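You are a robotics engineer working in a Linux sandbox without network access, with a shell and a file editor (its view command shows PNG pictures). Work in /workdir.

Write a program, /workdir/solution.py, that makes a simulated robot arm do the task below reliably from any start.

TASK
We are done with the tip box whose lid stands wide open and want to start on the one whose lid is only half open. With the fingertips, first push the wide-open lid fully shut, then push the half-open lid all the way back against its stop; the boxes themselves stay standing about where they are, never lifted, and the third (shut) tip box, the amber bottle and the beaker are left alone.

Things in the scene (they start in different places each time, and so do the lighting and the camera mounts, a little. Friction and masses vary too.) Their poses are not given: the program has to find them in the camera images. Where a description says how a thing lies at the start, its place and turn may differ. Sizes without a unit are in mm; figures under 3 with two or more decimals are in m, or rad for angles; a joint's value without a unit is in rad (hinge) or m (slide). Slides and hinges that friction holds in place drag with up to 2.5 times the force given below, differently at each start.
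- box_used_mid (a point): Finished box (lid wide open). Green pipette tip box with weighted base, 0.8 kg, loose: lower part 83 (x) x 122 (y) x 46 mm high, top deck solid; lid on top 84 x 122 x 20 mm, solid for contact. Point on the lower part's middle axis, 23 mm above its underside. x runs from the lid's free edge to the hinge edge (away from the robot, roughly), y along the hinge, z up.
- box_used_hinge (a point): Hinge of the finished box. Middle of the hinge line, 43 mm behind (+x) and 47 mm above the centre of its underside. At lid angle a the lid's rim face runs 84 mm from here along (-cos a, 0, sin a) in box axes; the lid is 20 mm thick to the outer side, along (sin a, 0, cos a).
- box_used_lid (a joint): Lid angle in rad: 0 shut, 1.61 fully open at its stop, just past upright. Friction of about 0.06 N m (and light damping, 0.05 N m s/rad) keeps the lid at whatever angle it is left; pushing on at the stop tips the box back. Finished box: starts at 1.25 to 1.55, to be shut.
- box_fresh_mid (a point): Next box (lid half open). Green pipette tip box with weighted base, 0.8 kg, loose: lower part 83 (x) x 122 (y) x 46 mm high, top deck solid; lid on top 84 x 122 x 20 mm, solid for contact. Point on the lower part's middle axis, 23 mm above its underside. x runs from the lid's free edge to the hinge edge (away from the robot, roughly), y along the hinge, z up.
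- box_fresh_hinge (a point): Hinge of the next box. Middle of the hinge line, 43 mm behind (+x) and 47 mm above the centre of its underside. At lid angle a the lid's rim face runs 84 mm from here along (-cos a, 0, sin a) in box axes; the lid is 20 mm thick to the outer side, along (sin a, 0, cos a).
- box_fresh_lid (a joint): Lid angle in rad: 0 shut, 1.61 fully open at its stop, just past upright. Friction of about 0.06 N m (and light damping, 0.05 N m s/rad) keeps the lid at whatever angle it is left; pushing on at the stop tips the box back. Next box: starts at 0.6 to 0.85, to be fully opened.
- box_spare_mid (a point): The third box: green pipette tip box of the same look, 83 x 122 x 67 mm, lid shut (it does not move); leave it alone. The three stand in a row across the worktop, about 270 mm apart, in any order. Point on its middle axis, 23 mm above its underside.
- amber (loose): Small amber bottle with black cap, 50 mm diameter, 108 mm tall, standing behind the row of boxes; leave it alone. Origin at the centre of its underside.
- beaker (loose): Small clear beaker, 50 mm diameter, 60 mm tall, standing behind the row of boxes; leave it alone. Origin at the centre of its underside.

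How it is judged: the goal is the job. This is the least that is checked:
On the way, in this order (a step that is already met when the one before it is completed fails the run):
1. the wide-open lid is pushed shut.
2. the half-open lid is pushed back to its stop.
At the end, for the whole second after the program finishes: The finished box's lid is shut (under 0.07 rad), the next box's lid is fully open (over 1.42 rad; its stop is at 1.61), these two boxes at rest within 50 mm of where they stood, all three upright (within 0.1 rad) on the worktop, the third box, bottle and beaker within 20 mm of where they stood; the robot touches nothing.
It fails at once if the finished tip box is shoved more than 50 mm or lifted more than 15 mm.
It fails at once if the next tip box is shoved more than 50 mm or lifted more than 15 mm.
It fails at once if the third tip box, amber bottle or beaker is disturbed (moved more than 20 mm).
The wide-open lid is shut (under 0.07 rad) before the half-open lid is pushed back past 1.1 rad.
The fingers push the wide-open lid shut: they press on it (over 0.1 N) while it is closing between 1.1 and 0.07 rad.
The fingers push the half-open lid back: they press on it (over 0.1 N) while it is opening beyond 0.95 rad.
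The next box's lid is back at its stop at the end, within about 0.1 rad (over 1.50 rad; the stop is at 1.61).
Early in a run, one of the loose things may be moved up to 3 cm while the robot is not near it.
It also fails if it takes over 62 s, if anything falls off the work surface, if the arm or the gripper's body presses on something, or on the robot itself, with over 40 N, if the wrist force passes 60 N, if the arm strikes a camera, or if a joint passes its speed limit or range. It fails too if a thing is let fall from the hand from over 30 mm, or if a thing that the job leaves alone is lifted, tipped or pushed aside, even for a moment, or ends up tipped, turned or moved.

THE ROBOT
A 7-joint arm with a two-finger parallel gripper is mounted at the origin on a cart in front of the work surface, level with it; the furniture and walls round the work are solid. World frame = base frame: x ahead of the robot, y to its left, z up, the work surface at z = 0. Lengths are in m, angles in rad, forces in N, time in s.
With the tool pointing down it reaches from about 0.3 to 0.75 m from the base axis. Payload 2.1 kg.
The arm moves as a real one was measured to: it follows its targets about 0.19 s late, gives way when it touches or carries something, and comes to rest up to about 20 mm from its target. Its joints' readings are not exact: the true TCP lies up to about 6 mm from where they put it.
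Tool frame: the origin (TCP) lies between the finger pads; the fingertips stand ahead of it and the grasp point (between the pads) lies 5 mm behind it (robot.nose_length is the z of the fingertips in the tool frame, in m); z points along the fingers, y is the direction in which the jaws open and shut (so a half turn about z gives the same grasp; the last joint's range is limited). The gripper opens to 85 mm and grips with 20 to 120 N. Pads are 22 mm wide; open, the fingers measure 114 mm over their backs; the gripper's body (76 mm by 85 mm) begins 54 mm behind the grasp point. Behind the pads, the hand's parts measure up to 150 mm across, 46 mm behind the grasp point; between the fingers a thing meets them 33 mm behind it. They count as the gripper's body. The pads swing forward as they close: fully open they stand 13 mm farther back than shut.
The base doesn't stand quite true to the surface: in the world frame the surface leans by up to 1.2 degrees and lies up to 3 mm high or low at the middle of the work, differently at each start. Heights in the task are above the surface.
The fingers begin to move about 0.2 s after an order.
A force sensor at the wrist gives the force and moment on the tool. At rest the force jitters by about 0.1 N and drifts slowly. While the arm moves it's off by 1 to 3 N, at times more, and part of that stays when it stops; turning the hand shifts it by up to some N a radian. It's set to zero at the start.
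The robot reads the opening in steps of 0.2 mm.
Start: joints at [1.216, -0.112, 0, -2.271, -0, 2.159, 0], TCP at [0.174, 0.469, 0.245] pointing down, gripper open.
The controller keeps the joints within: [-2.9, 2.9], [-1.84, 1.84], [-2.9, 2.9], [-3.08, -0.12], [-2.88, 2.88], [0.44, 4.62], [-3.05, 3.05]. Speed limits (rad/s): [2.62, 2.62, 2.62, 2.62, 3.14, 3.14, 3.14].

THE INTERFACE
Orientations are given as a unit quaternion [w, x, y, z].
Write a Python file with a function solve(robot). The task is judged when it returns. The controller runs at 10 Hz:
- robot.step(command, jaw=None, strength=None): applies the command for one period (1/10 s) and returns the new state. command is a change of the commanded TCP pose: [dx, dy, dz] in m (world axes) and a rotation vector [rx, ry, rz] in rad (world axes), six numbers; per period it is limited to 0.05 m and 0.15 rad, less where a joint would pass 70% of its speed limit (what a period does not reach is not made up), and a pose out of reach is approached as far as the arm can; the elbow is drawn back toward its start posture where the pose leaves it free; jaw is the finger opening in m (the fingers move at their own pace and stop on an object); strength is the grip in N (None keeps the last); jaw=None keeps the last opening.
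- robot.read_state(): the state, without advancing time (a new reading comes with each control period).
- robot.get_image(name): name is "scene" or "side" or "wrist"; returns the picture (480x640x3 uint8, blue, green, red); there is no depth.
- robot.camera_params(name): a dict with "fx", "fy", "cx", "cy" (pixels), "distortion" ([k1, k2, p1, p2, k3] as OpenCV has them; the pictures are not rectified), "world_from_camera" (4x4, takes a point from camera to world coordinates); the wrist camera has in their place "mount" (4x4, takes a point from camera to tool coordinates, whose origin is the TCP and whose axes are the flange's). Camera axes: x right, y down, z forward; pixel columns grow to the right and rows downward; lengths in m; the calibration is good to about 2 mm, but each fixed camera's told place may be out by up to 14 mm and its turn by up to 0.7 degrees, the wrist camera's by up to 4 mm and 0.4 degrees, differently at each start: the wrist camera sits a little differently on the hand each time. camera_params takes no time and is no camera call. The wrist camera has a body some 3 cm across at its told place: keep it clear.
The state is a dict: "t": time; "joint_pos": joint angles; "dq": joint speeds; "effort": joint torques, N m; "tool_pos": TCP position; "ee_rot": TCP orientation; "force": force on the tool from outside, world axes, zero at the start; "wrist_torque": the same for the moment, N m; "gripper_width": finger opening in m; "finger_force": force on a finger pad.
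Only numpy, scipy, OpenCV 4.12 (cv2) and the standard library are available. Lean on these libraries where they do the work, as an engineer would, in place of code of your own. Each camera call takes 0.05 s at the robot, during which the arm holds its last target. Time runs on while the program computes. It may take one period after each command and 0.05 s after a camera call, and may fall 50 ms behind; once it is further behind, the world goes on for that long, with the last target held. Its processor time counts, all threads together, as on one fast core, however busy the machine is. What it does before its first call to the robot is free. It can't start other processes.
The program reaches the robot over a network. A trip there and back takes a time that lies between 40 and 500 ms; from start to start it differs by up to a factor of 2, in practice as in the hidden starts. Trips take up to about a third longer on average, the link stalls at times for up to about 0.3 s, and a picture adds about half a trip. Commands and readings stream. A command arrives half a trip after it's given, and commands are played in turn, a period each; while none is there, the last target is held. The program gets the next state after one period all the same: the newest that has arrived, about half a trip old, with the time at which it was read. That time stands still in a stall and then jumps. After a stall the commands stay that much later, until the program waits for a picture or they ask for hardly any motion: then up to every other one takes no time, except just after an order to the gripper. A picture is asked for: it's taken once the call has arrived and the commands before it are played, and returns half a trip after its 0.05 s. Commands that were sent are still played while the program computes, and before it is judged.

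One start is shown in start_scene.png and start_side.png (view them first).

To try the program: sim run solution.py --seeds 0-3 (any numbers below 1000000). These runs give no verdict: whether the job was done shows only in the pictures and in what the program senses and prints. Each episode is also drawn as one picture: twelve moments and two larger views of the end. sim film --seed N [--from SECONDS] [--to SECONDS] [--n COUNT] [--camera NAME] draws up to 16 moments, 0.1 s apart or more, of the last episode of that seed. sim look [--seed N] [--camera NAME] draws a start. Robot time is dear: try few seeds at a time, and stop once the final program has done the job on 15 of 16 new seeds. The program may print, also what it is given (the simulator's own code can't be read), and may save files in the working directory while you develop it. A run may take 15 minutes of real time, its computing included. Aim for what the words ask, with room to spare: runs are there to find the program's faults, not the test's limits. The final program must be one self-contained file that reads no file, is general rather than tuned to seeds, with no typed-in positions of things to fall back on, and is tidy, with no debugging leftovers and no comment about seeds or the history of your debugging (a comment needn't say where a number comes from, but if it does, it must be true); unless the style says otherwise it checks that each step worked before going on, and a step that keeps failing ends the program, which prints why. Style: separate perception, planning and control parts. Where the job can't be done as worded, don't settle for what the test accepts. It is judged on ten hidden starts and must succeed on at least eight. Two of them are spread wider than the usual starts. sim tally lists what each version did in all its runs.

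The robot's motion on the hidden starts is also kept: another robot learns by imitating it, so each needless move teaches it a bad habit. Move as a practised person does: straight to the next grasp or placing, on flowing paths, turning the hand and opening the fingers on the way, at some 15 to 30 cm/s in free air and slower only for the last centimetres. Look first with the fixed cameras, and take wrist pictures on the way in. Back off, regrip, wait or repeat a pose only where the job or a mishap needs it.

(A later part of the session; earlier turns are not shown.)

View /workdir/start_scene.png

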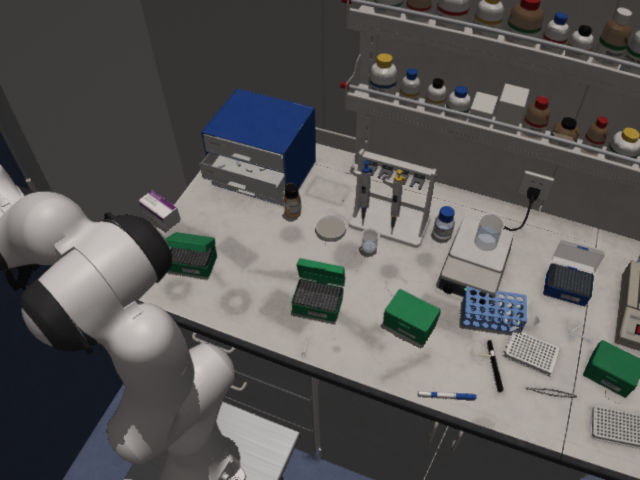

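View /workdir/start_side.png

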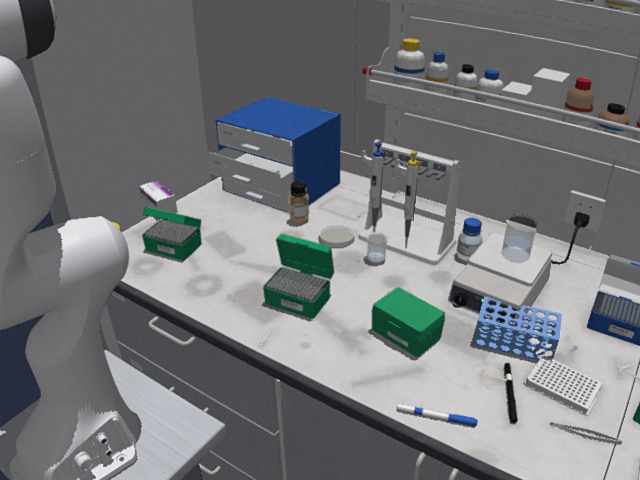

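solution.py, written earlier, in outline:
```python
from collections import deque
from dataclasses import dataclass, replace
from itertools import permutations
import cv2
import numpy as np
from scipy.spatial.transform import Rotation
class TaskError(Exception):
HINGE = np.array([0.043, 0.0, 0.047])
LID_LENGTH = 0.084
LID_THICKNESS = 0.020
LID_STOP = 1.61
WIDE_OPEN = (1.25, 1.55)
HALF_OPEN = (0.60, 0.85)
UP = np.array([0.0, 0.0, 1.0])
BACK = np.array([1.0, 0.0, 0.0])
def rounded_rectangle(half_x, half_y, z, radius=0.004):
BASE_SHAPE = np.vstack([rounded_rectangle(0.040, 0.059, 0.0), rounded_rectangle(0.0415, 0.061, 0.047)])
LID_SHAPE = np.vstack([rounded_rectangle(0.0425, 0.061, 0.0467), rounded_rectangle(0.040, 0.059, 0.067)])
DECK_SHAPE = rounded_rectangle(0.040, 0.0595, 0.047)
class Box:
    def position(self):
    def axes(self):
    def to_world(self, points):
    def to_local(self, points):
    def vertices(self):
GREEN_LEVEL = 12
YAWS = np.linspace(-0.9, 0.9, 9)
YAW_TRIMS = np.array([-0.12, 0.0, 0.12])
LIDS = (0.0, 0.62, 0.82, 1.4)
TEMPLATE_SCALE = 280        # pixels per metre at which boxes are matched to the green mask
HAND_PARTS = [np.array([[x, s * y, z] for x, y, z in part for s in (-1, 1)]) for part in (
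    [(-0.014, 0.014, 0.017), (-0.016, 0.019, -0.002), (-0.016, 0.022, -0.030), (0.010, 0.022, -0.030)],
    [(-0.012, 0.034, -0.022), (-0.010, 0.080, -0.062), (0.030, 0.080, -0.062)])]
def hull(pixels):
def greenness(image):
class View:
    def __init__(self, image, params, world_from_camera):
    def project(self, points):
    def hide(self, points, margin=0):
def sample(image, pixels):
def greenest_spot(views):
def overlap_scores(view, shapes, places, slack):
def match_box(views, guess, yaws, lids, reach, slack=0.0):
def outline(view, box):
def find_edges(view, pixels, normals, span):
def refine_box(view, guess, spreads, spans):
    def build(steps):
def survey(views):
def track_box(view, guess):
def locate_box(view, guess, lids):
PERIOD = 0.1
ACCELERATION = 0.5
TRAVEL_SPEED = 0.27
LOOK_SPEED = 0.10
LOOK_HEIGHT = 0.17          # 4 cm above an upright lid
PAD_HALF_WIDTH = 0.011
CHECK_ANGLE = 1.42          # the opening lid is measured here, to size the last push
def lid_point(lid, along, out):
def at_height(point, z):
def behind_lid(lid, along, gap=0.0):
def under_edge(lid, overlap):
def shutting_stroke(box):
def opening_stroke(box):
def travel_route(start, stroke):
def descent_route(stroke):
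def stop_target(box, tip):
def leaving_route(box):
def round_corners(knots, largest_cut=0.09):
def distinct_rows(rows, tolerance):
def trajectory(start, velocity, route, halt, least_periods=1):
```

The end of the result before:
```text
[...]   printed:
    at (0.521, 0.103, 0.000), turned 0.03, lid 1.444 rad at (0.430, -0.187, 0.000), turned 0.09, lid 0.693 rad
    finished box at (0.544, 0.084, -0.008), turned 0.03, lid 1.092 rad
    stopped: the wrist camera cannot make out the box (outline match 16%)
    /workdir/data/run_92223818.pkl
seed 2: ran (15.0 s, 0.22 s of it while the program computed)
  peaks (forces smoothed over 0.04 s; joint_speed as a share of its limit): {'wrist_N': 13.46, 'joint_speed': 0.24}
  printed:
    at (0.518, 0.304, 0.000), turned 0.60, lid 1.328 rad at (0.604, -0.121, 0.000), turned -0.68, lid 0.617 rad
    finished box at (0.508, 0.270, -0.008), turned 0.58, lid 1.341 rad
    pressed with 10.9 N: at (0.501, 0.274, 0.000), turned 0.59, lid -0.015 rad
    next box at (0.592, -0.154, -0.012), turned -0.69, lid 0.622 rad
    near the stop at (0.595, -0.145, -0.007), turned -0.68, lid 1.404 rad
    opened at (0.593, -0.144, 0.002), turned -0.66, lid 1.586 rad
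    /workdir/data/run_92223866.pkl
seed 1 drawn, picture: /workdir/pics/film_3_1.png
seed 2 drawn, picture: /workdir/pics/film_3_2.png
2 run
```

```bash
cd /workdir; cat > dev/an.py <<'E'
import sys,pickle,glob; sys.path.insert(0,'.')
import solution as S; from solution import *
np.set_printoptions(suppress=True,linewidth=170,precision=4)
def T(s):
    M=np.eye(4);M[:3,:3]=tool_rotation(s).as_matrix();M[:3,3]=s['tool_pos'];return M
def tip(s): return T(s)[:3]@[0,0,.014,1]
def wv(D,k):
    n,im,a,s=D['img'][k];v=View(im,D['cams'][n],T(s)@D['cams'][n]['mount'])
    for p in HAND_PARTS: v.hide(p@T(s)[:3,:3].T+s['tool_pos'])
    return v
def draw(D,k,boxes):
    v=wv(D,k);im=cv2.undistort(D['img'][k][1],v.matrix,D['cams']['wrist']['distortion']);im[v.visible==0,2]//=2;im[v.visible==0,2]+=40
    for b in boxes:
        w,n=outline(v,b)
        for q in v.project(w@b.vertices()): cv2.circle(im,tuple(np.round(q).astype(int)),1,(255,0,255),-1)
    return im
if __name__=='__main__':
  rows=[]
  for f in sys.argv[2:]:
    D=pickle.load(open(f,'rb'))
    r=[draw(D,k,[Box(**b) for j,b,q in D['fits'] if j==k]) for k,e in enumerate(D['img']) if e[0]=='wrist'][:5]
    rows.append(np.hstack(r+[r[0]*0]*(5-len(r))))
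    print(f,[(j,round(q,2)) for j,b,q in D['fits'] if j>1],[(round(a['t'],2),round(b['t'],2)) for n,im,a,b in D['img']])
    if sys.argv[1]=='v':
      for ref,trim,c,s in D['log']: print('%.2f'%s['t'],(ref*1e3).round(1),(tip(s)*1e3).round(1),(trim*1e3).round(1),s['force'].round(1))
  cv2.imwrite('m1.png',np.vstack(rows))
E
python3 dev/an.py v data/run_92223818.pkl data/run_92223866.pkl
```

View /workdir/m1.png

```text
data/run_92223818.pkl [(2, np.float64(0.56)), (3, np.float64(0.16))] [(0.0, 0.1), (0.1, 0.21), (2.92, 3.03), (5.53, 5.65), (6.15, 6.27), (6.27, 6.38), (6.38, 6.49)]
0.52 [178.5 464.1 228.6] [173.5 468.3 228.9] [0. 0. 0.] [-0.3  0.1 -0.1]
0.62 [183.4 459.9 228.2] [173.7 468.3 228.9] [0. 0. 0.] [-0.3  0.2  0.1]
0.72 [192.  452.6 227.7] [175.5 467.  228.3] [-0. -0.  0.] [-0.6  0.3 -0.6]
0.82 [205.6 441.  226.7] [180.2 463.8 227. ] [-0.  -0.   0.1] [-0.7  1.1 -0.3]
0.92 [223.1 426.1 225.6] [188.6 458.1 225. ] [-0.1 -0.2  0.4] [-1.2  1.  -0.2]
1.01 [243.6 408.6 224.2] [200.  449.6 223.3] [-0.3 -0.5  0.9] [-1.3  0.3  0.2]
1.12 [264.5 390.9 222.7] [218.  435.3 221.8] [-0.6 -0.9  1.6] [-1.2  0.6 -0.5]
1.22 [285.4 373.1 221.3] [238.3 418.4 221.2] [-1.  -1.4  2.4] [-0.3  0.7 -0.2]
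1.32 [306.3 355.3 219.9] [260.1 399.4 221. ] [-1.5 -2.   3. ] [0.  0.1 1.1]
1.42 [327.2 337.5 218.5] [281.6 379.9 220.9] [-1.9 -2.5  3.4] [ 0.8  0.3 -0.1]
1.52 [348.  319.7 217.1] [302.2 360.5 220.6] [-2.2 -2.9  3.6] [ 0.1 -0.5  0.4]
1.61 [368.9 301.9 215.7] [320.6 343.1 220.1] [-2.4 -3.1  3.5] [-1.   2.1 -1.1]
1.72 [389.8 284.1 214.2] [341.7 322.7 219.5] [-2.4 -3.   3.3] [-0.8 -0.1 -0.4]
1.82 [410.7 266.4 212.8] [360.3 303.7 219.4] [-2.2 -2.8  2.9] [0.  1.1 0.8]
1.92 [431.6 248.6 211.4] [378.  284.5 218.5] [-1.7 -2.2  2.3] [-0.3  0.2  0.9]
2.02 [452.5 230.8 210. ] [396.3 265.5 217. ] [-0.9 -1.1  1.6] [-0.9  0.  -0.6]
2.12 [473.4 213.  208.6] [416.  247.1 215.5] [0.3 0.3 1. ] [-1.   0.4 -0.5]
2.22 [494.2 195.2 207.2] [436.9 229.2 213.9] [1.6 1.8 0.3] [ 0.4  0.1 -0.8]
2.32 [515.1 177.4 205.7] [458.5 211.6 212.2] [ 2.9  3.4 -0.3] [0.5 0.5 0.6]
2.42 [536.  159.6 204.3] [480.2 195.3 210.4] [ 4.1  4.9 -0.8] [-0.4 -0.8  0.8]
2.52 [556.6 142.1 201.7] [502.4 179.8 208.4] [ 5.1  6.1 -1.3] [-0.7  0.5  1.4]
2.62 [575.2 126.3 197.1] [524.9 164.2 206.1] [ 5.9  7.  -1.7] [0.4 0.5 1.5]
2.72 [589.3 114.2 190.2] [547.2 148.7 203.1] [ 6.3  7.5 -1.9] [ 0.  -0.8  0.6]
2.82 [597.7 107.1 180.8] [567.5 134.  198.5] [ 6.4  7.7 -1.9] [-0.7 -0.5  1.3]
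2.92 [599.9 105.3 170. ] [583.8 121.1 191.5] [ 6.3  7.6 -1.8] [-0.3 -0.8  0.2]
3.13 [600.1 100.8 160.8] [598.2 105.7 170.4] [ 6.2  7.3 -1.5] [-0.5 -0.4 -0.1]
3.23 [596.9  91.2 153.4] [599.4 105.5 164.2] [ 6.5  7.2 -1.4] [ 0.2  0.5 -0.6]
3.33 [594.9  85.6 143.3] [600.3 105.1 159.6] [ 6.6  6.8 -1.2] [-1.   1.1 -0.3]
3.43 [594.5  84.7 132. ] [601.2 100.4 154.3] [ 6.6  6.  -0.9] [-0.   0.7  0.8]
3.53 [593.3  84.7 123.4] [600.8  93.2 146.6] [ 6.2  5.6 -0.1] [-1.5  0.1 -0. ]
3.63 [590.7  84.7 117.2] [599.7  87.6 137. ] [5.4 4.8 0.5] [-0.1 -0.5 -0.7]
3.73 [587.2  84.6 113.1] [597.9  85.3 127.3] [4.5 4.4 0.5] [-0.1  0.1 -0.6]
3.83 [583.8  84.5 110. ] [595.3  85.6 119.2] [3.7 4.3 0.6] [-0.4  0.2 -0.7]
3.93 [580.2  84.4 107.5] [591.9  86.7 113.4] [3.2 4.1 0.9] [-0.8  0.4 -0.8]
4.03 [575.8  84.3 105.1] [589.   87.6 108.8] [2.7 3.7 1.3] [-0.7  0.7 -0.4]
4.13 [570.6  84.2 102.1] [586.2  88.  104.6] [2.2 3.2 1.9] [-0.1  0.2 -0.1]
4.23 [564.6  84.1  98.2] [584.6  88.1 101.7] [1.6 2.6 2.7] [ 1.9 -0.2  1.3]
4.33 [557.8  83.9  93. ] [583.8  88.  101.2] [0.9 1.9 3.8] [2.3 0.3 2.6]
4.43 [550.6  83.8  86. ] [580.7  87.9 100.8] [0.2 1.3 5. ] [ 2.9 -0.1  3.3]
4.53 [544.1  83.7  78. ] [576.2  87.8  99.5] [-0.3  0.6  6. ] [4.  0.5 4.1]
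4.63 [539.9  83.6  71.1] [569.6  87.4  96.3] [-0.8  0.   6.7] [4.  0.3 5.6]
4.73 [537.3  83.6  65.7] [563.1  87.1  92.3] [-1.2 -0.6  7.4] [2.8 0.2 7.7]
4.83 [535.7  83.6  61.5] [557.   86.7  88.3] [-1.6 -1.1  7.9] [1.5 0.2 9. ]
4.93 [535.1  83.6  58. ] [551.3  86.4  84.9] [-1.9 -1.6  8.3] [-0.1  0.2  9.3]
5.03 [535.   83.6  54.9] [546.5  86.2  82.3] [-2.1 -2.1  8.5] [-1.3  0.1 10.3]
5.13 [534.9  83.7  52.1] [541.2  85.9  78.8] [-2.  -2.5  8.4] [-2.   0.6  9.9]
5.23 [534.8  83.7  49.4] [536.8  85.8  75.2] [-1.5 -2.9  8.1] [-1.9  1.6  6.9]
5.33 [534.8  83.7  46.9] [533.7  85.6  71.9] [-0.8 -3.3  7.6] [-2.4  1.   5.6]
5.43 [534.8  83.7  44.6] [531.4  85.5  68.7] [ 0.2 -3.7  7.2] [-2.8  0.7  5.5]
5.53 [534.7  83.7  42.4] [530.2  85.5  66.7] [ 1.3 -4.   6.7] [-7.   0.6 11.4]
data/run_92223866.pkl [(2, np.float64(0.99)), (3, np.float64(0.62)), (4, np.float64(0.97)), (5, np.float64(0.87)), (6, np.float64(0.95))] [(0.0, 0.1), (0.1, 0.22), (2.43, 2.54), (5.04, 5.17), (7.37, 7.48), (10.38, 10.49), (12.7, 12.82), (13.32, 13.45), (13.45, 13.57), (13.57, 13.68)]
0.53 [178.7 466.7 228.6] [173.5 468.3 228.9] [0. 0. 0.] [-0.1 -0.2 -0. ]
0.63 [183.9 465.1 228.2] [173.6 468.3 228.9] [ 0.  0. -0.] [-0.2  0.4 -0.1]
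0.73 [195.9 461.4 227.3] [175.3 467.7 228.9] [ 0.  0. -0.] [-0.4 -0.2 -0.2]
0.83 [213.3 456.  226.1] [180.  465.9 228.9] [ 0.  0. -0.] [-0.9 -0.4  0.3]
0.93 [235.4 449.1 224.5] [189.2 462.1 228.5] [ 0.   0.1 -0.1] [-1.3 -0.2 -0. ]
1.02 [261.1 441.1 222.6] [202.3 456.3 227.4] [ 0.1  0.3 -0.2] [-0.7  0.3  0.8]
1.13 [287.1 433.  220.8] [223.3 447.3 225.3] [ 0.2  0.8 -0.3] [-0.6 -0.9  0.8]
1.23 [313.2 424.9 218.9] [247.4 438.3 223.3] [ 0.5  1.7 -0.3] [-1.2 -0.7  0.1]
1.33 [339.3 416.8 217. ] [273.8 429.4 221.6] [ 0.9  2.9 -0.3] [ 0.2 -1.2 -1.5]
1.43 [365.4 408.7 215.1] [300.7 420.9 220. ] [ 1.3  4.2 -0.3] [ 0.5 -0.7 -1.3]
1.53 [391.5 400.5 213.3] [327.5 413.1 218.4] [ 1.7  5.5 -0.4] [ 0.4  0.2 -1.6]
1.63 [417.6 392.4 211.4] [354.2 405.9 216.7] [ 2.   6.7 -0.5] [ 0.2 -0.6 -0.5]
1.73 [443.7 384.3 209.5] [381.1 398.9 214.8] [ 2.3  7.7 -0.7] [-0.2 -0.4 -0.4]
1.82 [469.8 376.2 207.6] [405.6 393.  212.9] [ 2.6  8.5 -0.8] [ 0.7  0.1 -0.8]
1.93 [495.9 368.1 205.7] [434.6 386.4 210.5] [ 2.7  9.  -1. ] [-1.6 -0.2 -0.2]
2.03 [521.7 360.1 202.7] [461.6 379.9 208. ] [ 2.8  9.1 -1. ] [-0.2  0.4 -0.2]
2.13 [544.9 352.8 197.6] [487.7 372.4 205.6] [ 2.7  8.9 -1. ] [-0.1  0.4 -0.4]
2.23 [562.6 347.3 190.4] [510.9 365.3 203.1] [ 2.6  8.7 -0.9] [-0.1  0.6 -0.5]
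2.33 [573.1 344.  180.8] [536.6 357.  198.7] [ 2.6  8.3 -0.7] [ 0.8  0.  -0.1]
2.43 [575.8 343.2 170. ] [556.5 350.3 192.1] [ 2.5  8.1 -0.5] [ 0.1 -0.4  0.4]
2.65 [576.3 339.5 162.8] [576.4 341.7 170.5] [ 2.5  7.9 -0.4] [ 0.7 -0.4 -1.1]
2.75 [573.5 328.6 156.7] [576.9 342.  164.1] [ 2.4  8.1 -0.5] [ 0.6  0.6 -0.7]
2.85 [569.6 316.2 150.5] [575.9 341.9 160.3] [ 2.3  7.9 -0.4] [-0.6  0.8 -0.3]
2.95 [567.6 309.8 140.7] [576.1 337.7 156.3] [2.3 7.4 0. ] [-0.3  0.3  0.7]
3.05 [567.2 309.  129.7] [577.1 329.  148.8] [2.2 7.  0.8] [ 0.1 -0.8  0.7]
3.15 [565.8 308.1 121.4] [577.  319.7 138.9] [1.4 6.6 2.1] [ 1.1 -0.9  0.5]
3.24 [562.9 306.1 115.8] [575.2 314.2 130. ] [-0.1  5.4  3.2] [ 0.4 -1.5 -0.5]
3.34 [559.2 303.7 113. ] [572.1 311.8 121.8] [-1.5  4.4  3.3] [ 0.9 -0.8  0.4]
3.44 [555.7 301.4 110.9] [568.4 311.3 115. ] [-2.6  3.8  3.6] [-0.1 -0.   0.2]
3.55 [552.1 299.1 109.5] [563.7 310.3 109.6] [-3.3  3.1  4.2] [ 0.4  0.1 -0.2]
3.65 [547.8 296.3 108.1] [559.1 308.6 106.9] [-3.6  2.2  5.2] [-0.  -0.5 -0.4]
3.75 [542.8 292.9 106.3] [554.6 306.1 106.1] [-3.6  1.3  6.3] [-0.5  0.1  0.4]
3.85 [536.8 289.  103.8] [550.2 302.8 106.2] [-3.4  0.5  7.2] [-0.1  0.1  0.9]
3.95 [529.9 284.5 100. ] [546.7 300.3 106.6] [-3.1 -0.2  7.7] [1.6 1.5 0.1]
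4.05 [522.4 279.6  94.6] [542.6 297.5 106.4] [-2.8 -0.9  8. ] [2.3 1.1 1. ]
4.15 [515.3 274.9  87.6] [537.4 293.9 105.7] [-2.4 -1.5  8.1] [0.4 1.8 3.1]
4.25 [509.4 271.1  79.7] [531.  289.5 103.9] [-2. -2.  8.] [1.1 1.8 4.2]
4.35 [505.4 268.4  72.4] [523.8 284.4 100.2] [-1.5 -2.5  7.7] [-0.1  1.4  4.8]
4.45 [502.9 266.8  66.7] [516.5 279.1  94.4] [-1.  -2.8  7.2] [-0.8  1.5  5.8]
4.55 [501.3 265.8  62.3] [509.6 274.4  87.2] [-0.4 -3.1  6.8] [-1.5  0.7  4.7]
4.64 [500.8 265.4  58.6] [504.8 271.2  80.4] [ 0.3 -3.2  6.4] [0.1 1.1 2.5]
4.74 [500.5 265.3  55.4] [501.8 269.1  74.8] [ 1.  -3.3  6. ] [0.5 1.2 1.6]
4.85 [500.4 265.2  52.5] [500.1 267.5  70.3] [ 1.6 -3.4  5.7] [-0.1  1.3  1.4]
4.95 [500.3 265.2  49.8] [499.7 267.1  68.9] [ 2.3 -3.4  5.4] [-3.5 -0.1  6.8]
5.04 [500.3 265.1  47.2] [499.6 267.1  68.8] [ 2.9 -3.5  5.1] [-3.3 -0.2  8.9]
5.27 [500.3 265.1  49.9] [499.6 267.   68.7] [ 3.6 -3.5  4.9] [-4.  -0.6 12.8]
5.37 [500.3 265.1  57.4] [499.6 267.   68.7] [ 4.2 -3.5  4.5] [-4.2 -0.2 12.1]
5.46 [500.3 265.1  69.9] [499.7 267.   68.8] [ 4.5 -3.7  3.3] [-3.7  0.7  9.1]
5.57 [500.3 265.1  87.4] [499.8 267.1  69.1] [ 4.6 -4.1  3.3] [-2.2  1.5  3. ]
5.67 [500.5 263.9 109.9] [501.1 266.5  70.2] [ 4.7 -4.4  3.3] [-0.1 -0.5 -1.4]
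5.77 [501.6 257.6 135.2] [504.3 265.7  76.6] [ 4.5 -4.7  3.3] [ 0.1 -1.1 -0.8]
5.86 [503.6 245.7 155.6] [506.6 264.9  90.6] [ 3.8 -4.8  3.3] [-0.6 -1.4 -1.5]
5.97 [506.6 228.5 170.6] [509.4 261.3 116.1] [ 2.7 -4.8  3.4] [-1.   1.3 -0.5]
6.07 [510.6 205.2 180.6] [512.1 252.6 142. ] [ 1.1 -4.6  3.5] [-1.3  0.9  1.6]
6.17 [515.1 179.1 184.9] [515.4 237.1 164.2] [-0.6 -4.5  3.7] [-0.5  0.7  1.3]
6.27 [519.6 152.6 186.4] [520.  215.2 179.7] [-2.4 -4.8  3.7] [-0.1 -1.2  1.2]
6.37 [524.2 126.1 187.9] [524.3 188.2 187.1] [-4.3 -5.3  3.3] [-0.2  2.   0.9]
6.47 [528.7  99.6 189.5] [527.5 159.1 188.6] [-6.2 -5.7  2.7] [0.7 0.9 0.9]
6.56 [533.3  73.1 191. ] [529.3 132.3 187.8] [-7.8 -6.   2.3] [ 1.2 -0.7 -0.9]
6.67 [537.9  46.6 192.5] [531.3 102.  186.9] [-8.8 -6.2  2.2] [-1.1 -1.  -1.3]
6.77 [542.4  20.1 194. ] [533.7  75.  187.2] [-9.3 -6.3  2.7] [ 1.3  0.6 -0.5]
6.86 [547.   -6.4 195.4] [536.5  50.6 188.3] [-9.5 -6.3  3.3] [0.7 0.1 0.6]
6.97 [551.4 -32.5 195.5] [538.9  21.5 189.5] [-9.4 -6.2  4. ] [ 0.1 -0.4 -0.1]
7.07 [555.3 -55.2 193.3] [540.4  -5.3 191.1] [-8.8 -6.1  4.8] [-0.4  0.2 -0.4]
7.17 [558.3 -72.3 188.2] [541.8 -31.5 193.9] [-7.7 -5.8  5.6] [ 0.4 -0.3  0.3]
7.27 [560.  -82.4 180.2] [543.7 -55.6 196.2] [-6.1 -5.6  5.9] [-0.4 -1.7  1.8]
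7.37 [560.5 -84.9 170. ] [545.6 -75.2 195.3] [-4.  -5.2  5.4] [-0.8 -0.9  0.8]
7.58 [559.2 -90.3 162.4] [546.2 -93.2 180.3] [-1.8 -4.4  4.1] [ 0.3 -1.1  0.2]
7.68 [ 555.3 -101.1  156.5] [547.3 -93.4 173.7] [ 0.7 -2.6  3.8] [-0.1 -0.8  0.1]
7.78 [ 552.1 -109.5  150.2] [548.7 -94.5 167.8] [ 3.  -1.4  2.6] [-1.   0.7 -0.5]
7.88 [ 550.  -114.8  137.4] [549.1 -99.9 161.7] [ 4.7 -1.3  1.3] [-0.7 -0.6  0.2]
7.98 [ 549.1 -117.1  124.1] [ 549.3 -107.8  155.1] [ 5.9 -1.3  0.5] [-0.6 -0.1  1. ]
8.08 [ 548.8 -118.   111.5] [ 550.1 -115.2  145.8] [ 6.6 -1.1 -0.1] [-0.6 -0.2  1.2]
8.18 [ 548.7 -118.2   99.7] [ 550.6 -119.7  133. ] [ 6.8 -0.5 -0.4] [-0.3 -1.3  0.9]
8.28 [ 548.8 -118.3   88.7] [ 550.9 -121.2  118.6] [ 6.6  0.2 -0.5] [-0.6 -0.6  0. ]
8.38 [ 549.1 -118.6   78.6] [ 551.1 -120.5  104.5] [ 6.3  0.9 -0.5] [ 0.  -0.3 -0. ]
8.48 [ 549.7 -119.    69.3] [ 551.4 -119.    92. ] [ 5.8  1.3 -0.5] [ 0.5 -0.7 -0.1]
8.58 [ 550.8 -119.9   60.9] [ 551.6 -117.9   81.2] [ 5.4  1.4 -0.5] [-0.  -0.4 -1.1]
8.68 [ 552.9 -121.7   54.3] [ 551.9 -117.6   71.9] [ 4.9  1.3 -0.5] [ 0.   0.2 -0.2]
8.78 [ 556.6 -124.8   53.4] [ 552.1 -118.3   63.7] [ 4.5  1.1 -0.6] [-0.1 -0.4 -0.3]
8.88 [ 560.7 -128.1   55.1] [ 551.8 -119.7   56.8] [ 4.2  0.8 -0.6] [-0.4  0.  -0.7]
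8.98 [ 563.4 -130.4   59.4] [ 551.9 -122.1   52.9] [ 4.2  0.6 -0.5] [-0.7 -0.1 -0.6]
9.08 [ 565.9 -132.5   64.3] [ 554.9 -125.    53.1] [ 4.4  0.7 -0.2] [-3.9  2.1  2.1]
9.18 [ 568.3 -134.5   69.4] [ 557.7 -126.8   55.3] [ 4.6  0.9 -0.2] [-4.5  1.2  1.6]
9.28 [ 571.1 -136.8   74.3] [ 560.5 -128.8   58.3] [ 4.7  1.  -0.4] [-4.2  0.7  1.7]
9.38 [ 574.1 -139.4   78.8] [ 564.4 -130.5   62.4] [ 5.   0.9 -0.6] [-3.9  1.5  1.6]
9.47 [ 577.4 -142.1   83. ] [ 568.3 -131.9   66.7] [ 5.   0.7 -0.7] [-2.9  1.3  1.3]
9.58 [ 580.9 -145.    86.9] [ 572.7 -134.    71.9] [ 4.8  0.4 -0.7] [-0.7  0.6 -1.1]
9.68 [ 584.6 -148.2   90.4] [ 577.2 -136.7   76.9] [ 4.3  0.1 -0.6] [-0.5  0.3 -0.8]
9.78 [ 588.5 -151.4   93.4] [ 581.1 -139.8   81.8] [ 3.6 -0.3 -0.3] [-1.3  0.2 -0.9]
9.88 [ 592.2 -154.5   95.9] [ 583.9 -142.5   85.9] [ 3.  -0.8 -0.1] [-1.1  0.6 -1.3]
9.98 [ 595.7 -157.4   97.8] [ 587.1 -145.8   90.3] [ 2.4 -1.2  0.1] [-1.1  0.4 -0.4]
10.08 [ 599.  -160.1   99.2] [ 590.1 -149.    93.5] [ 2.  -1.7  0.1] [-0.8  0.6 -0.7]
10.18 [ 601.9 -162.5  100.3] [ 593.1 -152.2   95.8] [ 1.7 -2.1  0.1] [-1.3  0.1 -0.8]
10.28 [ 604.5 -164.7  101.2] [ 596.  -155.1   97.4] [ 1.5 -2.4  0. ] [-0.7  0.8 -0.6]
10.38 [ 606.9 -166.7  101.9] [ 598.9 -157.8   98.5] [ 1.2 -2.7  0. ] [-1.   1.2 -0.3]
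10.60 [ 609.3 -168.6  102.1] [ 604.2 -162.6   99.7] [ 1.  -2.9  0.1] [-0.6  0.6 -0.3]
10.70 [ 611.6 -170.5  102.3] [ 605.7 -163.8   99.9] [ 1.  -2.9  0.1] [-0.   1.4 -0.4]
10.80 [ 613.9 -172.3  102.4] [ 607.  -164.9  100. ] [ 1.  -2.9  0.1] [-0.8  0.7 -0.2]
10.90 [ 615.  -173.2  102.5] [ 608.7 -166.4  100.2] [ 1.  -2.9  0.1] [-0.6  0.7 -0.2]
11.00 [ 615.8 -173.8  102.5] [ 610.6 -167.9  100.2] [ 1.  -2.9  0.1] [-0.8  0.8 -0.3]
11.10 [ 616.4 -174.3  102.6] [ 611.9 -169.   100.2] [ 1.  -2.9  0.1] [-1.7  1.7  0.1]
11.20 [ 617.2 -175.   102.6] [ 612.  -169.1  100.2] [ 1.  -2.9  0.1] [-1.9  2.   0.3]
11.30 [ 618.2 -175.7  102.7] [ 612.  -169.1  100.2] [ 1.  -2.9  0.1] [-2.2  1.8  0.3]
11.39 [ 619.  -176.4  102.8] [ 612.3 -169.3  100.2] [ 1.  -2.9  0.1] [-2.5  1.5  0.1]
11.50 [ 619.5 -176.8  102.8] [ 612.9 -169.8  100.2] [ 1.  -2.9  0.1] [-2.4  1.4 -0. ]
11.59 [ 619.9 -177.1  102.8] [ 613.5 -170.3  100.1] [ 1.  -2.9  0.1] [-2.1  1.8 -0.3]
11.69 [ 620.2 -177.4  102.8] [ 614.3 -170.9  100.1] [ 1.  -2.9  0.1] [-2.2  1.4 -0.1]
11.80 [ 620.4 -177.5  102.8] [ 614.8 -171.3  100. ] [ 1.  -2.9  0.1] [-2.2  1.9  0.2]
11.90 [ 620.4 -177.6  102.9] [ 615.2 -171.6   99.9] [ 1.  -2.9  0.1] [-2.   1.6  0.2]
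11.99 [ 619.  -175.4  103.7] [ 615.5 -171.8   99.9] [ 1.  -2.9  0.1] [-2.   1.6  0.2]
12.09 [ 615.1 -169.6  106.8] [ 615.6 -171.9   99.9] [ 1.5 -3.6  0.6] [-2.   1.3  0.2]
12.20 [ 609.8 -162.   114.5] [ 615.5 -171.6   99.8] [ 1.9 -3.9  1.5] [-2.7  0.4  1.2]
12.30 [ 605.4 -155.9  125.9] [ 614.9 -170.8  100.3] [ 2.2 -4.1  2.4] [-2.8 -0.  -1.4]
12.40 [ 602.2 -151.9  140.4] [ 614.1 -167.3  102.7] [ 2.6 -4.4  3.3] [-0.5 -0.1 -1.1]
12.50 [ 600.5 -150.1  153. ] [ 616.4 -163.   112.2] [ 2.7 -4.8  4.1] [ 0.6 -1.3 -1.3]
12.59 [ 599.8 -149.5  160.7] [ 616.6 -159.2  126.1] [ 1.9 -5.2  3.9] [-0.2 -0.8 -1.2]
12.70 [ 599.6 -149.4  163.3] [ 615.3 -156.4  144.5] [ 0.2 -5.   3.1] [-0.  -0.8  1.1]
```

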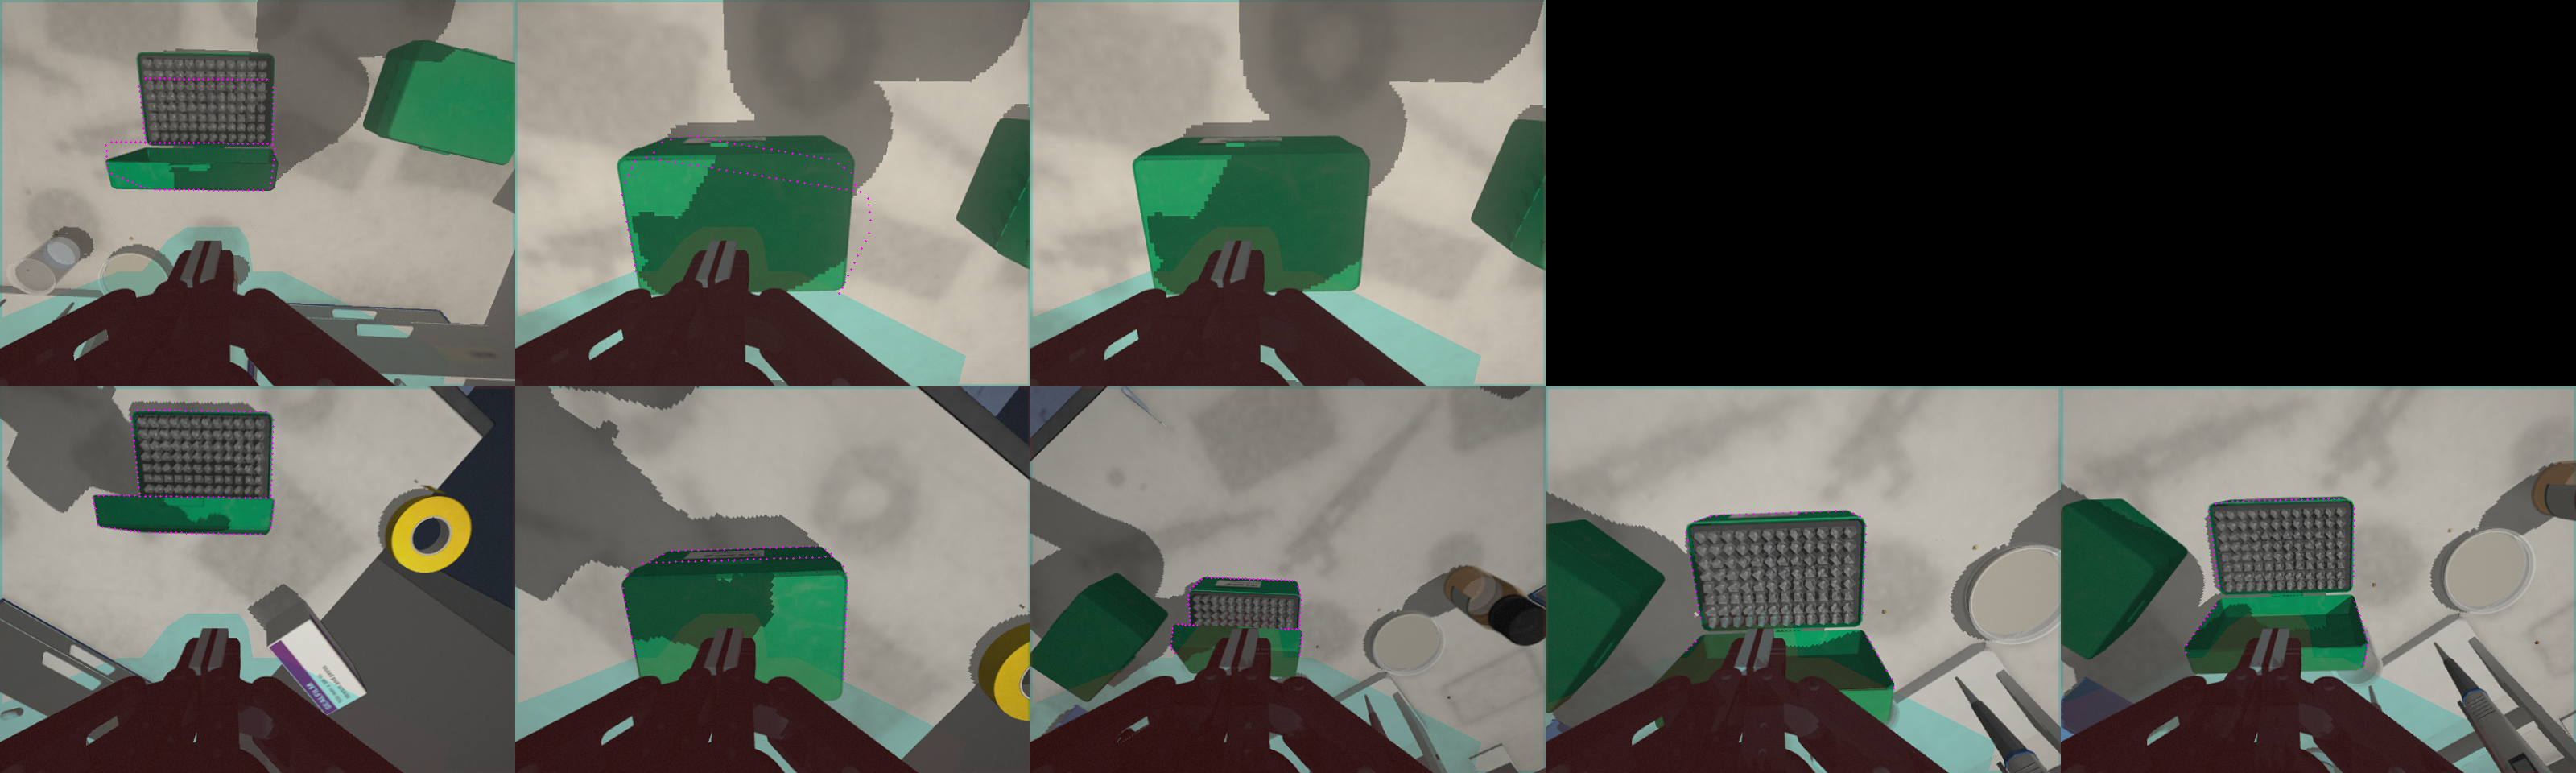

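```bash
cd /workdir; cat > dev/dyn.py <<'E'
import sys; sys.path.insert(0,'dev')
from an import *
DH=[(0,.333,0),(0,0,-1),(0,.316,1),(.0825,0,1),(-.0825,.384,-1),(0,0,1),(.088,0,1)]
def chain(q):
    M=np.eye(4);F=[]
    for (a,d,al),t in zip(DH,q):
        c,s=np.cos(t),np.sin(t);ca,sa=np.cos(al*np.pi/2),np.sin(al*np.pi/2)
        M=M@np.array([[c,-s,0,a],[s*ca,c*ca,-sa,-d*sa],[s*sa,c*sa,ca,d*ca],[0,0,0,1]]);F.append(M)
    return F
def jac(s):
    p=tip(s);return np.array([np.r_[np.cross(M[:3,2],p-M[:3,3]),M[:3,2]] for M in chain(s['joint_pos'])]).T
rows=[]
for f in sorted(glob.glob('data/run*')):
    D=pickle.load(open(f,'rb'));L=D['log'];s=L[0][3]
    t=np.array([l[3]['t'] for l in L]);cmd=np.array([l[0]+l[1] for l in L])
    # commanded position against time, with holds over the picture pauses
    tt=np.c_[t-.1+1e-3,t].ravel();cc=np.stack([np.r_[cmd[:1],cmd[:-1]],cmd],1).reshape(-1,3);tt=np.maximum.accumulate(tt)
    rows.append((L,t,tt,cc))
print(np.linalg.inv(chain(s['joint_pos'])[-1])@T(s))
for lag in(.1,.15,.2,.25,.3):
  for mode in('none','dir','joint','joint+visc'):
    A=[];b=[]
    for L,t,tt,cc in rows:
        at=lambda x:np.array([np.interp(x,tt,c) for c in cc.T])
        sg=np.zeros(7)
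        for l,ti in zip(L,t):
            s=l[3]
            if np.linalg.norm(s['force'])>2.2: continue
            e=tip(s)-(at(ti-lag-.07)+at(ti-lag)+at(ti-lag+.07))/3;J=jac(s)[:3];v=J@s['dq']
            sg=np.tanh(s['dq']/.01)
            A.append({'none':np.eye(3),'dir':np.c_[np.eye(3),v/(np.linalg.norm(v)+.005)],'joint':np.c_[np.eye(3),J*sg],'joint+visc':np.c_[np.eye(3),J*sg,J*s['dq']]}[mode]);b.append(e)
    A=np.vstack(A);b=np.concatenate(b);x=np.linalg.lstsq(np.r_[A,.3*np.eye(A.shape[1])],np.r_[b,np.zeros(A.shape[1])],rcond=None)[0]
    print(lag,mode,(np.std((A@x-b).reshape(-1,3),0)*1e3).round(1),(x*1e3).round(1))
E
python3 dev/dyn.py
```

```text
[[ 1.      0.      0.      0.    ]
 [-0.      1.     -0.     -0.    ]
 [-0.      0.      1.      0.2664]
 [ 0.      0.      0.      1.    ]]
0.1 none [15.6 11.1 11.1] [-10.6   9.1   0.2]
0.1 dir [8.8 6.9 7.5] [ -3.   -0.   -4.1 -23.1]
0.1 joint [10.2  6.1  7.4] [ -4.2   1.   -3.  -24.4 -19.7 -22.  -22.2 -32.1 -13.    0. ]
0.1 joint+visc [5.8 4.  4.6] [  -1.9    2.    -2.9  -10.9   -8.8  -11.3  -11.5  -28.9  -16.1    0.   -55.8 -111.1  -72.1 -108.4   -2.5  -91.9    0. ]
0.15 none [10.9  7.8  8.1] [-7.2  5.3 -0.6]
0.15 dir [6.5 5.  5.6] [ -2.   -0.9  -3.6 -15.9]
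0.15 joint [7.7 4.6 5.5] [ -3.3   0.9  -2.9 -13.9 -14.6 -13.4 -16.7 -25.5 -11.4   0. ]
0.15 joint+visc [4.7 3.3 3.6] [ -1.6   1.7  -2.8  -5.9  -6.4  -7.1  -8.9 -23.8 -13.4   0.  -32.4 -83.2 -44.1 -80.6  -0.4 -71.8   0. ]
0.2 none [6.7 5.1 5.2] [-3.7  1.7 -1.4]
0.2 dir [4.8 4.1 4. ] [-1.  -1.7 -2.9 -8.5]
0.2 joint [5.4 3.5 4. ] [ -2.4   1.   -2.7  -3.3  -9.4  -4.8 -11.2 -20.  -10.2   0. ]
0.2 joint+visc [3.9 2.9 3. ] [ -1.3   1.6  -2.7  -1.7  -4.1  -3.5  -6.4 -19.1 -10.9   0.   -2.8 -54.  -16.9 -50.9   1.2 -51.7   0. ]
0.25 none [4.7 4.9 3. ] [-0.4 -2.  -2.1]
0.25 dir [4.7 4.9 2.9] [-0.  -2.3 -2.3 -1. ]
0.25 joint [4.2 3.4 2.9] [ -1.5   1.1  -2.5   7.3  -4.3   3.5  -5.6 -15.9  -9.2   0. ]
0.25 joint+visc [3.5 2.9 2.9] [ -1.    1.6  -2.7   1.4  -2.1  -0.5  -4.2 -15.1  -8.4   0.   33.5 -23.2   8.1 -18.8   2.  -32.4   0. ]
0.3 none [7.2 7.4 3.5] [ 3.  -5.5 -2.8]
0.3 dir [6.3 6.7 3. ] [ 0.9 -3.  -1.6  6.5]
0.3 joint [5.2 4.3 3.1] [ -0.6   1.4  -2.4  17.9   0.7  11.6  -0.2 -13.2  -8.5   0. ]
0.3 joint+visc [3.7 3.  3. ] [ -0.7   1.7  -2.6   3.9  -0.2   2.1  -2.3 -12.1  -6.    0.   73.    8.3  32.1  15.1   2.7 -13.7   0. ]
```

```bash
cd /workdir; cat > dev/tipv.py <<'E'
import sys; sys.path.insert(0,'dev')
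from an import *
rows=[]
for f in sorted(glob.glob('data/run*'))[-4:]:
    D=pickle.load(open(f,'rb'));c=D['cams']['wrist'];print(c['mount'][:3].round(4),c['fx'],c['cx'],c['cy']);r=[]
    for k in(2,3,4):
        v=View(D['img'][k][1],c,c['mount']);im=cv2.undistort(D['img'][k][1],v.matrix,c['distortion'])
        im=cv2.resize(cv2.convertScaleAbs(im[270:390,200:320],alpha=1.6),None,fx=5,fy=5,interpolation=cv2.INTER_CUBIC)
        for p in v.project(np.array([[-.011,y,z] for y in(-.0075,0,.0075) for z in(.014,-.0235)])):
            cv2.circle(im,tuple(((p-[200,270]+.5)*5).astype(int)),3,(0,0,255),-1)
        r.append(im)
    rows.append(np.hstack(r))
cv2.imwrite('m1.png',np.vstack(rows))
E
python3 dev/tipv.py
```

View /workdir/m1.png

```text
[[-0.001   0.9473  0.3204 -0.083 ]
 [-1.     -0.0006 -0.0014 -0.023 ]
 [-0.0011 -0.3204  0.9473 -0.1287]] 367.99462272521316 317.6263881118643 238.66075357662493
[[-0.001   0.9473  0.3204 -0.083 ]
 [-1.     -0.0006 -0.0014 -0.023 ]
 [-0.0011 -0.3204  0.9473 -0.1287]] 367.99462272521316 317.6263881118643 238.66075357662493
```

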